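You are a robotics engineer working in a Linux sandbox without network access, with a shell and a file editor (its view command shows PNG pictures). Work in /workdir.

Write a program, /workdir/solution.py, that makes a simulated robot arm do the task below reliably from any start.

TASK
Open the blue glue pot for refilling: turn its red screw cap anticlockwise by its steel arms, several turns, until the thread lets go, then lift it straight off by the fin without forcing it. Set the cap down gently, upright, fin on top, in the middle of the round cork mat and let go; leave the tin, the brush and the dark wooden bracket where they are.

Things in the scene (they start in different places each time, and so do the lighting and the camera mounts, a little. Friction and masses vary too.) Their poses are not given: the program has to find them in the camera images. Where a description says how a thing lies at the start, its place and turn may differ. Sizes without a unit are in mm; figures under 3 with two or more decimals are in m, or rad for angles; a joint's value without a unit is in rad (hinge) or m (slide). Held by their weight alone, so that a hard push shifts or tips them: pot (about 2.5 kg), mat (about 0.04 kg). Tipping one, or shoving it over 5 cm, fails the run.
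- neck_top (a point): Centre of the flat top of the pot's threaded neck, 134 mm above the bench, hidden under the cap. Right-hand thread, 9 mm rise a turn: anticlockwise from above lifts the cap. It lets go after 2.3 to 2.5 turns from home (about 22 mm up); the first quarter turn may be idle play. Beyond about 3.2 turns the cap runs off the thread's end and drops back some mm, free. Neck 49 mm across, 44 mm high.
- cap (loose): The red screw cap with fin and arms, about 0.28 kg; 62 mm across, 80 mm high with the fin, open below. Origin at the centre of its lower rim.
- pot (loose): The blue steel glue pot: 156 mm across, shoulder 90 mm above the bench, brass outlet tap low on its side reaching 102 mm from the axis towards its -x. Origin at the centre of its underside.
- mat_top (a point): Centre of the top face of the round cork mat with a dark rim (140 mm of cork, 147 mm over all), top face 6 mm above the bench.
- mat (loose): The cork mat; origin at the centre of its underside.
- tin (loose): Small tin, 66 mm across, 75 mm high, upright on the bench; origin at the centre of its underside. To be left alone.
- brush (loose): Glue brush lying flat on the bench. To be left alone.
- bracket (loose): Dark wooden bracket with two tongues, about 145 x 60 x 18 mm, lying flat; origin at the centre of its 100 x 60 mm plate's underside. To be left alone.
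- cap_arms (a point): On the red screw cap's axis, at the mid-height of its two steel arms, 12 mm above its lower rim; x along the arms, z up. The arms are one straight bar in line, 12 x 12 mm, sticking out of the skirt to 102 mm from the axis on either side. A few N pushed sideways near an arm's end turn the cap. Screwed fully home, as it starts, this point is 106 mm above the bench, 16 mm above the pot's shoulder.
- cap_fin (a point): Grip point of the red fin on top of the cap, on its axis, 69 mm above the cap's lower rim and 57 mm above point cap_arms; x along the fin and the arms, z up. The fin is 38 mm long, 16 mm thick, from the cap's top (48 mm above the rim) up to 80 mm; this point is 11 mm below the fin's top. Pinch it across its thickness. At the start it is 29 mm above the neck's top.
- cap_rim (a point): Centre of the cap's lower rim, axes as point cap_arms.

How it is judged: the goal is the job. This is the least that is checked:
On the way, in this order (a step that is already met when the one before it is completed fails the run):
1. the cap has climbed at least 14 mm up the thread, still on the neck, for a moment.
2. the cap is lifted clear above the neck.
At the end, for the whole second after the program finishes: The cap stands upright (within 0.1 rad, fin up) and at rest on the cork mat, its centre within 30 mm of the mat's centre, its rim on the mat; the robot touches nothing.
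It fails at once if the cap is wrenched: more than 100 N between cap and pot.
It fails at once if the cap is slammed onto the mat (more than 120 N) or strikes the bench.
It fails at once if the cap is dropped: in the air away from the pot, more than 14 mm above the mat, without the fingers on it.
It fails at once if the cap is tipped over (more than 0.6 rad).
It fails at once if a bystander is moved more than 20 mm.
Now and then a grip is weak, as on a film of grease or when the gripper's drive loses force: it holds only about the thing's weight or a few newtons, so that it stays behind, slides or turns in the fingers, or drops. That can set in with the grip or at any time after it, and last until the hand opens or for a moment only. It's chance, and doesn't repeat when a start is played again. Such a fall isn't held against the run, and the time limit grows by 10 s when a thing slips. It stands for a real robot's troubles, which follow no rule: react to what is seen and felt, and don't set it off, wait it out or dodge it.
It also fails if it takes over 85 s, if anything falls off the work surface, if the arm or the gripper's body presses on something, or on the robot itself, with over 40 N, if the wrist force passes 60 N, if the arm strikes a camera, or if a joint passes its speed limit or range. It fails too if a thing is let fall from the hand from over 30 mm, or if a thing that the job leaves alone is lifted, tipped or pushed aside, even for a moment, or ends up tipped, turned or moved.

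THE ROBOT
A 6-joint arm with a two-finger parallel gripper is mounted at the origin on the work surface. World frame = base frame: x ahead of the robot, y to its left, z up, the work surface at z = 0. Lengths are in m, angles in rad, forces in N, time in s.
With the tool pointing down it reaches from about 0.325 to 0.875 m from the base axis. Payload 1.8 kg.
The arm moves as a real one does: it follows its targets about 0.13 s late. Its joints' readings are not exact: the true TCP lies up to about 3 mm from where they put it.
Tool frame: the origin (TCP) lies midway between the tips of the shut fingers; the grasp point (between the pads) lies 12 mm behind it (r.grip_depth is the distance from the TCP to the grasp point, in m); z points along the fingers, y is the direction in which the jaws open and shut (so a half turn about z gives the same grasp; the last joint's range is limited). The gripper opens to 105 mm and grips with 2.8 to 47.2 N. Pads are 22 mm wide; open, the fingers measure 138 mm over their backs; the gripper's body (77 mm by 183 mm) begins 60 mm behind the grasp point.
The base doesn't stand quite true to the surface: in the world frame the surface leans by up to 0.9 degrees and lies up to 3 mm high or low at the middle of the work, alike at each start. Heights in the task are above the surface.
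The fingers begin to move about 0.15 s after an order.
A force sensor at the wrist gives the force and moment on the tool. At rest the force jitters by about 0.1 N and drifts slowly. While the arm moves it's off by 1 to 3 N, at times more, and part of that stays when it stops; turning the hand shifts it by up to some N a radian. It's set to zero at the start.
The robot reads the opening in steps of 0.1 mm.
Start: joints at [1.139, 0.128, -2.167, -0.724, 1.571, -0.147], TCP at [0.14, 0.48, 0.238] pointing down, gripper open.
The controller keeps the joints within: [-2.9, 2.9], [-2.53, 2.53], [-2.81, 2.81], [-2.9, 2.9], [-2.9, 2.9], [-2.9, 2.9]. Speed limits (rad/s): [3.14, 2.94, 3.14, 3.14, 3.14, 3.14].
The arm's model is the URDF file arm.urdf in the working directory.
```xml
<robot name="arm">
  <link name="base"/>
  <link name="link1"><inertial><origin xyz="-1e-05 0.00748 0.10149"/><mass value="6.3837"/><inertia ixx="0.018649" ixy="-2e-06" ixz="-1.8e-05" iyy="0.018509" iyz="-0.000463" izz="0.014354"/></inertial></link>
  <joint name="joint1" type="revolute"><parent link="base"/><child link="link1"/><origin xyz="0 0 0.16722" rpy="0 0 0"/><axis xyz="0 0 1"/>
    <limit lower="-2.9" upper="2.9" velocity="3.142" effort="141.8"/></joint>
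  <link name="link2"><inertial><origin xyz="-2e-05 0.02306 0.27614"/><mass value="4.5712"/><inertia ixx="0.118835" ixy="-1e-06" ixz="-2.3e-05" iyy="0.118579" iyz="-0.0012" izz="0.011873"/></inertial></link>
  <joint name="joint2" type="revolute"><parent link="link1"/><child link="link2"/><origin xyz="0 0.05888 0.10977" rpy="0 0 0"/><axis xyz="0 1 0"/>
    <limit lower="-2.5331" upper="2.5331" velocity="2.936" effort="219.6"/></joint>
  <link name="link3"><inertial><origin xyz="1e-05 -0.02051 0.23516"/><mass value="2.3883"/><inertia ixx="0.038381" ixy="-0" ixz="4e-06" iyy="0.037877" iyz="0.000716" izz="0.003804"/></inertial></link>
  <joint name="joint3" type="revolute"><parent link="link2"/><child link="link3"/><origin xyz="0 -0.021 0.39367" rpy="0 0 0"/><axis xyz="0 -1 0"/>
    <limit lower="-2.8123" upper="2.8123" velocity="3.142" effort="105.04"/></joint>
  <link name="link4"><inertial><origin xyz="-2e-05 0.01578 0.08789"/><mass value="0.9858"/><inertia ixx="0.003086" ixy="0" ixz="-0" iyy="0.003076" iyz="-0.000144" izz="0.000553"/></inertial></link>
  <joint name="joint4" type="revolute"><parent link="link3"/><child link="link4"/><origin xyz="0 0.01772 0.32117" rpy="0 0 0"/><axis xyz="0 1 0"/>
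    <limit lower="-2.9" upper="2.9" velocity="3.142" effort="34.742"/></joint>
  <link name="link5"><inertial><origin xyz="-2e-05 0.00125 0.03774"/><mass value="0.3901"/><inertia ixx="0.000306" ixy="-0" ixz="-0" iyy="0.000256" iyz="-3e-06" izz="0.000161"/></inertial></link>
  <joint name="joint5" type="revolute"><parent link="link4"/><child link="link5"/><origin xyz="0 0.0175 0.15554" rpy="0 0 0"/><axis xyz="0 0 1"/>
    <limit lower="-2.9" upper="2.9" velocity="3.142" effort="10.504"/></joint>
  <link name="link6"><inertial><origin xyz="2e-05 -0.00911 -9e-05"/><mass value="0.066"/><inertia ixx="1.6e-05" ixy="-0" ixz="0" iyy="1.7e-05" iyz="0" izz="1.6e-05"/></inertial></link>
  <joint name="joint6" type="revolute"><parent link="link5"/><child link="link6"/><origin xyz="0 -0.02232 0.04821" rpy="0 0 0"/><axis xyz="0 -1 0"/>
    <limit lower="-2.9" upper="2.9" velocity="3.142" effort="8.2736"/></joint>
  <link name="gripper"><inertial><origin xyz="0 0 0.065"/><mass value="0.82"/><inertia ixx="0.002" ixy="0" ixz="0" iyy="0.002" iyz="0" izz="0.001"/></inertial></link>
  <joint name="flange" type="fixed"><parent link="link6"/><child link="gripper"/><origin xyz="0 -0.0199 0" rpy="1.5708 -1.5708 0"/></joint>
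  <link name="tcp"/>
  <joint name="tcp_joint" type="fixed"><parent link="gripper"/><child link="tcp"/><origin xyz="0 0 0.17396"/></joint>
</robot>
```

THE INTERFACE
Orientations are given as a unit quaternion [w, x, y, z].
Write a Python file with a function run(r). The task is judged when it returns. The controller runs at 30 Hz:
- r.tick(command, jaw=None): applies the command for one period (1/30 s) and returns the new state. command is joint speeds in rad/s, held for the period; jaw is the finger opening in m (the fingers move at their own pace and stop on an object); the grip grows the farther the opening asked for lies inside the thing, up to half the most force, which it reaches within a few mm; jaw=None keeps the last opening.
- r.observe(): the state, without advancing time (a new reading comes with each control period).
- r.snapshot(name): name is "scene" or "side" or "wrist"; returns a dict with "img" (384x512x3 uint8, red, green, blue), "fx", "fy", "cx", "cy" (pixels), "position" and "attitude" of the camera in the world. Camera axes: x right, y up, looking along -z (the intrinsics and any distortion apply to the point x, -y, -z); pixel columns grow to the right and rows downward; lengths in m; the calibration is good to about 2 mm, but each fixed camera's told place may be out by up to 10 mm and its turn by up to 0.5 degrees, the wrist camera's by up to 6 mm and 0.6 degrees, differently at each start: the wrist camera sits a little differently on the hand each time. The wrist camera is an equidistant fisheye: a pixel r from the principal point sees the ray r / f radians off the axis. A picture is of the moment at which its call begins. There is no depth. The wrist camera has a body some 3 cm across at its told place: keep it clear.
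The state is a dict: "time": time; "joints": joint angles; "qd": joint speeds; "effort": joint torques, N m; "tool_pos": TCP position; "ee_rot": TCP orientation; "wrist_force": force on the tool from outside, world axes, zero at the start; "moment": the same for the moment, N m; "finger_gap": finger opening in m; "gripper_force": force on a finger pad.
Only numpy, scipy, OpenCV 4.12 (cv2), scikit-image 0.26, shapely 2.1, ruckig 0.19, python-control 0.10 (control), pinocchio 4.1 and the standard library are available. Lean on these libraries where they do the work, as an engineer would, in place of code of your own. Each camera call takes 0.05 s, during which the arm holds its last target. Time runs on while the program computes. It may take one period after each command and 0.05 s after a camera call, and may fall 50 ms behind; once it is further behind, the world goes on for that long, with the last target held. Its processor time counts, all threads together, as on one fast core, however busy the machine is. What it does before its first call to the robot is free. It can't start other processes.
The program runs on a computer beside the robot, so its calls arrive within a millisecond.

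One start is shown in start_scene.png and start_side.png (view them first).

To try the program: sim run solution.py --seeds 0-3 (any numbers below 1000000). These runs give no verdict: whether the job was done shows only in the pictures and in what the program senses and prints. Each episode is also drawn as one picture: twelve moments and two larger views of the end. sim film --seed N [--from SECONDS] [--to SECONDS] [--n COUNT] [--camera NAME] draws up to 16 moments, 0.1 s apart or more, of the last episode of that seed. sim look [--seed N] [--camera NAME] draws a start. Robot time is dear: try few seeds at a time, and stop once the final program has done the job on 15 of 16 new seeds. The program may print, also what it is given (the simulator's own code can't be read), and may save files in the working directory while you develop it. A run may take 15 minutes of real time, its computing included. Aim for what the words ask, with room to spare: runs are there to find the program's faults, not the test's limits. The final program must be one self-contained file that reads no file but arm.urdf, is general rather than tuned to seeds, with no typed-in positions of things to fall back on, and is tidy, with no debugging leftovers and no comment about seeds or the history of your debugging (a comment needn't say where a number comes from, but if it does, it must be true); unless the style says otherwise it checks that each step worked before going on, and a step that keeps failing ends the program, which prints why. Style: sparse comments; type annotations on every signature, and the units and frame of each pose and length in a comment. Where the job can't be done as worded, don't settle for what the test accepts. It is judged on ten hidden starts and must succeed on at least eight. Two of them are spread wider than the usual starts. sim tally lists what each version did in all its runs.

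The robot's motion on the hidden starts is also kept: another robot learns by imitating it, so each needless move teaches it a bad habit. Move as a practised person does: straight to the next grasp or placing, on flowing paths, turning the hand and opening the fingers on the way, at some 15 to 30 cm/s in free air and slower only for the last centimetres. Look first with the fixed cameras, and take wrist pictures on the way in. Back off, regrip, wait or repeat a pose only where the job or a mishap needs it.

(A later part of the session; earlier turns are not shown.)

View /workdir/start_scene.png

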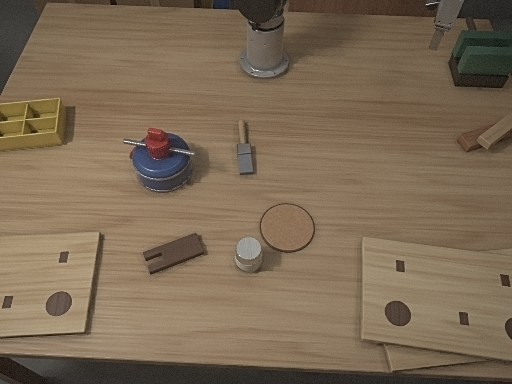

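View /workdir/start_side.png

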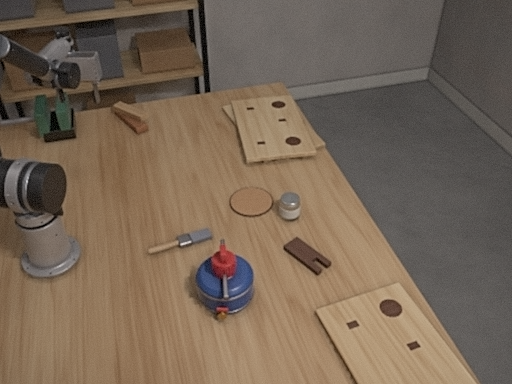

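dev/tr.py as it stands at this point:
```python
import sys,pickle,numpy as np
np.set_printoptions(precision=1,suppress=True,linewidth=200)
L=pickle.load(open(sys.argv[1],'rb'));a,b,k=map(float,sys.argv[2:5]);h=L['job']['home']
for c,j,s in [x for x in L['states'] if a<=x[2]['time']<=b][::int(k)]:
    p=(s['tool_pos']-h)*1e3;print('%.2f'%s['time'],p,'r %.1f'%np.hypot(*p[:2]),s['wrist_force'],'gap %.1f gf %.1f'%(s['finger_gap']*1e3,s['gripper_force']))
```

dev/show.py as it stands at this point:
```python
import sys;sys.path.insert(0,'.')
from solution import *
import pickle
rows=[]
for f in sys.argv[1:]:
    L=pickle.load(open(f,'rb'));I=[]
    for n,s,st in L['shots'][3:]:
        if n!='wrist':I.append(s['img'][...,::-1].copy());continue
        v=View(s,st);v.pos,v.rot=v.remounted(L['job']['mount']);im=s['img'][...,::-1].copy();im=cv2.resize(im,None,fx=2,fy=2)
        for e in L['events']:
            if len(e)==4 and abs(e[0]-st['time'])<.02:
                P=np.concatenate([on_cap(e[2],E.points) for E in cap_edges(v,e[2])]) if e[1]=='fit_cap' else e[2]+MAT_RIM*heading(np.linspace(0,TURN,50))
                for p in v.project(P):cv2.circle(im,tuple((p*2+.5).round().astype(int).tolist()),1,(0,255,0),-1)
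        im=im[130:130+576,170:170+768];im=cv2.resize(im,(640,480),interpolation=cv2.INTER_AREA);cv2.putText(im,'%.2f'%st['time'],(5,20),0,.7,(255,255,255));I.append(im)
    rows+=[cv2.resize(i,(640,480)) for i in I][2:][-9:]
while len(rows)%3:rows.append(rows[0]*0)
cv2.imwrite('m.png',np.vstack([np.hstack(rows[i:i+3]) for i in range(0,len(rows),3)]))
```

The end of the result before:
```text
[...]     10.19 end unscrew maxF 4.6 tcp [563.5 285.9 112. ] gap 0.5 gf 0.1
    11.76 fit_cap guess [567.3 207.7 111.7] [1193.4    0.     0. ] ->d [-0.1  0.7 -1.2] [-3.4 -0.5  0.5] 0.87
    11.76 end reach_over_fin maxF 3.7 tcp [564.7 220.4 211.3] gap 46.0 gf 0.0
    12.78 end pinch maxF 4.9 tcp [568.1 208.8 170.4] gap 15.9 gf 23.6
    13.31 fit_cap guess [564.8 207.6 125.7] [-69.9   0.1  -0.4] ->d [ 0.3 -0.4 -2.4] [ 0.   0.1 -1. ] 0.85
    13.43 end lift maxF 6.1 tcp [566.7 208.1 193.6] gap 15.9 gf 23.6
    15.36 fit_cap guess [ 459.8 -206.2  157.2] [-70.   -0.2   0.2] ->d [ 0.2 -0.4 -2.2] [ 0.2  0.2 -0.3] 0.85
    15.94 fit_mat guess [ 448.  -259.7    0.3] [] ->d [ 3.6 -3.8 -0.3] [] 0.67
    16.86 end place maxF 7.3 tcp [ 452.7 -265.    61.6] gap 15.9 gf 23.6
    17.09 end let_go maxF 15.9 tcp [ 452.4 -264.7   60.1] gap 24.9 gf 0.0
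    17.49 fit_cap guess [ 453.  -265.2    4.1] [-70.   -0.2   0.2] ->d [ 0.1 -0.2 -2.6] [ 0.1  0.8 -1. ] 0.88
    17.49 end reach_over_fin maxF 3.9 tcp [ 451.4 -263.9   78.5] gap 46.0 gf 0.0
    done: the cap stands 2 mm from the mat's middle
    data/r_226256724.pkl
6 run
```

```bash
cd /workdir; set -- $(grep -o 'data/r_.*pkl' out.txt); python3 dev/tr.py $2 14.9 15.9 1; echo; python3 dev/tr.py $3 13.8 14.7 1; echo;  python3 dev/tr.py $4 15.3 16.1 1; python3 dev/show.py $4 $5; ls -t pics | head -6
```

View /workdir/m.png

```text
14.93 [  27.2 -357.2   -2.7] r 358.2 [-0.5 -1.  -3.8] gap 15.9 gf 23.6
14.96 [  25.  -356.7   -9.2] r 357.6 [-0.2  0.3 -4.2] gap 15.9 gf 23.6
14.99 [  23.2 -356.3  -14.6] r 357.1 [-0.3 -0.6 -4.6] gap 15.9 gf 23.6
15.03 [  21.9 -356.   -19. ] r 356.7 [-0.9 -1.3 -4.8] gap 15.9 gf 23.6
15.06 [  21.1 -355.9  -22.1] r 356.5 [-0.6 -1.1 -4.1] gap 15.9 gf 23.6
15.09 [  20.7 -355.8  -24.1] r 356.4 [-0.1 -0.9 -4.2] gap 15.9 gf 23.6
15.12 [  20.7 -355.8  -25. ] r 356.4 [ 0.5 -0.9 -3.6] gap 15.9 gf 23.6
15.16 [  20.8 -355.9  -25.2] r 356.5 [ 0.5 -0.6 -2.9] gap 15.9 gf 23.6
15.19 [  20.9 -356.   -25.1] r 356.6 [ 0.7 -0.5 -2.8] gap 15.9 gf 23.6
15.22 [  21.  -356.   -24.8] r 356.6 [ 0.1 -0.6 -2.5] gap 15.9 gf 23.6
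15.26 [  21.  -356.   -24.7] r 356.6 [ 0.2 -0.6 -2.5] gap 15.9 gf 23.6
15.29 [  20.9 -356.   -24.8] r 356.6 [ 0.3 -0.7 -2.2] gap 15.9 gf 23.6
15.32 [  20.7 -355.9  -25.1] r 356.5 [ 0.2 -0.5 -2.4] gap 15.9 gf 23.6
15.36 [  20.5 -355.7  -25.6] r 356.3 [ 0.3 -0.6 -2.5] gap 15.9 gf 23.6
15.39 [  20.2 -355.5  -26.4] r 356.1 [ 0.6 -0.4 -2.7] gap 15.9 gf 23.6
15.43 [  19.8 -355.4  -27.2] r 355.9 [ 0.4 -0.5 -2.8] gap 15.9 gf 23.6
15.46 [  19.9 -355.4  -27.7] r 356.0 [-1.2 -0.9  8.7] gap 15.9 gf 23.6
15.49 [  20.3 -355.7  -27.8] r 356.2 [-7.   1.6 19.3] gap 15.9 gf 23.8
15.53 [  20.5 -355.8  -27.9] r 356.4 [-8.   3.4 30.1] gap 15.9 gf 23.8
15.56 [  20.5 -355.8  -27.8] r 356.4 [-6.8  2.8 22.7] gap 15.9 gf 23.8
15.59 [  20.4 -355.7  -27.8] r 356.3 [-2.8  0.2 18.5] gap 15.9 gf 23.7
15.62 [  19.9 -355.4  -28. ] r 356.0 [ 3.3 -1.6  1.7] gap 16.6 gf 1.0
15.66 [  19.  -354.9  -28.6] r 355.4 [ 1.4 -0.6  0.4] gap 20.0 gf 0.0
15.69 [  18.4 -354.5  -29.1] r 355.0 [ 0.7 -0.3 -0.6] gap 24.9 gf 0.0
15.72 [  18.  -354.3  -29.3] r 354.8 [ 0.7 -0.6 -0.6] gap 30.6 gf 0.0
15.76 [  17.8 -354.2  -29.4] r 354.6 [ 1.  -0.7 -0.5] gap 36.5 gf 0.0
15.79 [  17.6 -354.1  -29.6] r 354.5 [ 0.7 -0.4 -0.4] gap 41.3 gf 0.0
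15.82 [  17.7 -354.1  -29.5] r 354.6 [ 0.8 -1.  -0.5] gap 43.7 gf 0.0
15.86 [  18.  -354.3  -29.1] r 354.7 [ 0.4 -0.7 -0.9] gap 44.9 gf 0.0
15.89 [  18.1 -354.4  -28.6] r 354.8 [ 0.6 -1.  -0.8] gap 45.5 gf 0.0

13.80 [ 2.3  2.1 82. ] r 3.1 [ 4.2  2.1 -0.1] gap 41.8 gf 0.0
13.83 [ 2.3  1.7 82. ] r 2.8 [4.4 2.3 0.1] gap 36.9 gf 0.0
13.87 [ 2.2  1.3 82.1] r 2.6 [ 4.3  2.1 -0.3] gap 31.2 gf 0.0
13.90 [ 2.1  1.  82.2] r 2.3 [4.2 2.5 0. ] gap 25.3 gf 0.0
13.93 [ 2.   0.8 82.2] r 2.2 [4.  2.5 0.4] gap 19.2 gf 0.8
13.97 [ 1.9  0.6 82.1] r 2.0 [1.6 0.8 0.3] gap 15.9 gf 23.5
14.00 [ 1.8  0.4 82. ] r 1.9 [2.1 2.9 2.1] gap 15.9 gf 23.5
14.03 [ 1.8  0.3 81.9] r 1.8 [2.  3.2 5.2] gap 15.9 gf 23.5
14.07 [ 1.8  0.2 81.8] r 1.8 [1.8 4.  6.5] gap 15.9 gf 23.5
14.10 [ 1.8  0.2 81.8] r 1.8 [1.5 4.  6.8] gap 15.9 gf 23.6
14.13 [ 1.8  0.1 81.7] r 1.8 [0.2 3.8 5.8] gap 15.9 gf 23.6
14.17 [ 1.7  0.1 81.7] r 1.7 [0.8 3.  5.5] gap 15.9 gf 23.6
14.20 [ 1.7  0.  81.7] r 1.7 [0.7 2.4 5.8] gap 15.9 gf 23.6
14.23 [ 1.5  0.1 81.7] r 1.5 [3.5 1.4 6.4] gap 15.9 gf 23.6
14.27 [ 0.9  0.6 81.7] r 1.0 [5.8 1.8 3.2] gap 15.9 gf 23.6
14.30 [-0.2  1.2 81.8] r 1.2 [ 6.6 -0.4 -0.7] gap 15.9 gf 23.6
14.33 [-1.1  1.9 82.4] r 2.1 [ 7.1 -1.  -3.5] gap 16.0 gf 23.6
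14.37 [-1.6  2.2 83.9] r 2.7 [ 8.5 -1.2 -5.3] gap 16.0 gf 23.6
14.40 [-1.6  2.2 86.2] r 2.7 [ 8.7 -1.3 -5.1] gap 16.0 gf 23.6
14.43 [-1.3  2.  89.1] r 2.4 [ 7.7 -0.6 -3.6] gap 15.9 gf 23.6
14.47 [-1.   1.9 92.1] r 2.2 [ 4.2  1.9 -1.7] gap 15.9 gf 23.6
14.50 [-0.8  1.9 94.9] r 2.1 [ 3.9  2.3 -1.6] gap 15.9 gf 23.6
14.58 [ -0.2   1.4 102.2] r 1.4 [ 3.9  2.  -1.4] gap 15.9 gf 23.6
14.62 [  0.3   1.1 105. ] r 1.2 [ 4.3  2.4 -1.2] gap 15.9 gf 23.6
14.65 [  0.5   1.  107.4] r 1.1 [ 4.2  2.5 -1.9] gap 15.9 gf 23.6
14.68 [  0.6   0.9 109.5] r 1.1 [ 4.   2.4 -2.7] gap 15.9 gf 23.6

15.32 [-43.4 218.4  42.4] r 222.7 [ 2.2 -2.5 -3.6] gap 15.9 gf 23.6
15.36 [-42.9 218.6  35.8] r 222.8 [ 2.5 -2.6 -2.1] gap 15.9 gf 23.6
15.39 [-42.7 219.1  29. ] r 223.2 [ 2.6 -2.4 -2.5] gap 15.9 gf 23.6
15.43 [-43.  219.9  21.6] r 224.1 [ 3.2 -2.1 -1.6] gap 15.9 gf 23.6
15.46 [-43.9 221.   13.7] r 225.3 [ 2.1 -2.  -1.8] gap 15.9 gf 23.6
15.49 [-45.1 222.2   5.8] r 226.7 [ 1.  -2.2 -2.9] gap 15.9 gf 23.6
15.53 [-46.5 223.5  -1.8] r 228.3 [ 1.2 -0.8 -3.6] gap 15.9 gf 23.6
15.56 [-47.9 224.6  -8.7] r 229.6 [ 0.9 -1.5 -3.6] gap 15.9 gf 23.6
15.59 [-49.  225.4 -14.7] r 230.7 [ 1.  -1.7 -3.5] gap 15.9 gf 23.6
15.62 [-49.9 226.  -19.5] r 231.4 [ 1.3 -2.1 -3.4] gap 15.9 gf 23.6
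15.66 [-50.5 226.3 -23.2] r 231.9 [ 2.  -2.6 -3.4] gap 15.9 gf 23.6
15.69 [-50.8 226.4 -25.7] r 232.1 [ 2.1 -2.3 -2.3] gap 15.9 gf 23.6
15.72 [-50.2 226.4 -26.4] r 231.9 [-0.7 -3.4  6.8] gap 15.9 gf 23.6
15.76 [-49.6 226.4 -26.5] r 231.7 [-0.6 -2.2  5.7] gap 15.9 gf 23.6
15.79 [-49.3 226.4 -26.4] r 231.7 [-0.1 -2.6  6.4] gap 15.9 gf 23.6
15.82 [-49.3 226.5 -26.4] r 231.8 [ 0.1 -2.6  5.4] gap 15.9 gf 23.6
15.86 [-49.3 226.6 -26.2] r 231.9 [ 0.8 -2.2  1.3] gap 15.9 gf 23.6
15.89 [-49.2 226.8 -25.8] r 232.1 [ 1.5 -2.   0.4] gap 16.6 gf 0.0
15.93 [-49.3 226.9 -25.7] r 232.2 [ 1.5 -1.7  0.5] gap 20.0 gf 0.0
15.96 [-49.5 226.8 -25.6] r 232.2 [ 1.6 -1.9  0.3] gap 24.9 gf 0.0
15.99 [-49.7 226.8 -25.6] r 232.2 [ 1.6 -2.   0.3] gap 30.6 gf 0.0
16.02 [-49.8 226.8 -25.6] r 232.2 [ 1.7 -2.2  0.3] gap 36.5 gf 0.0
16.06 [-49.9 226.7 -25.6] r 232.2 [ 1.7 -2.1  0.5] gap 41.3 gf 0.0
16.09 [-50.2 226.7 -25.8] r 232.2 [ 1.9 -1.8  0.7] gap 43.7 gf 0.0
film_31_7.png
film_31_6.png
film_31_5.png
film_31_4.png
film_31_3.png
film_31_2.png
```

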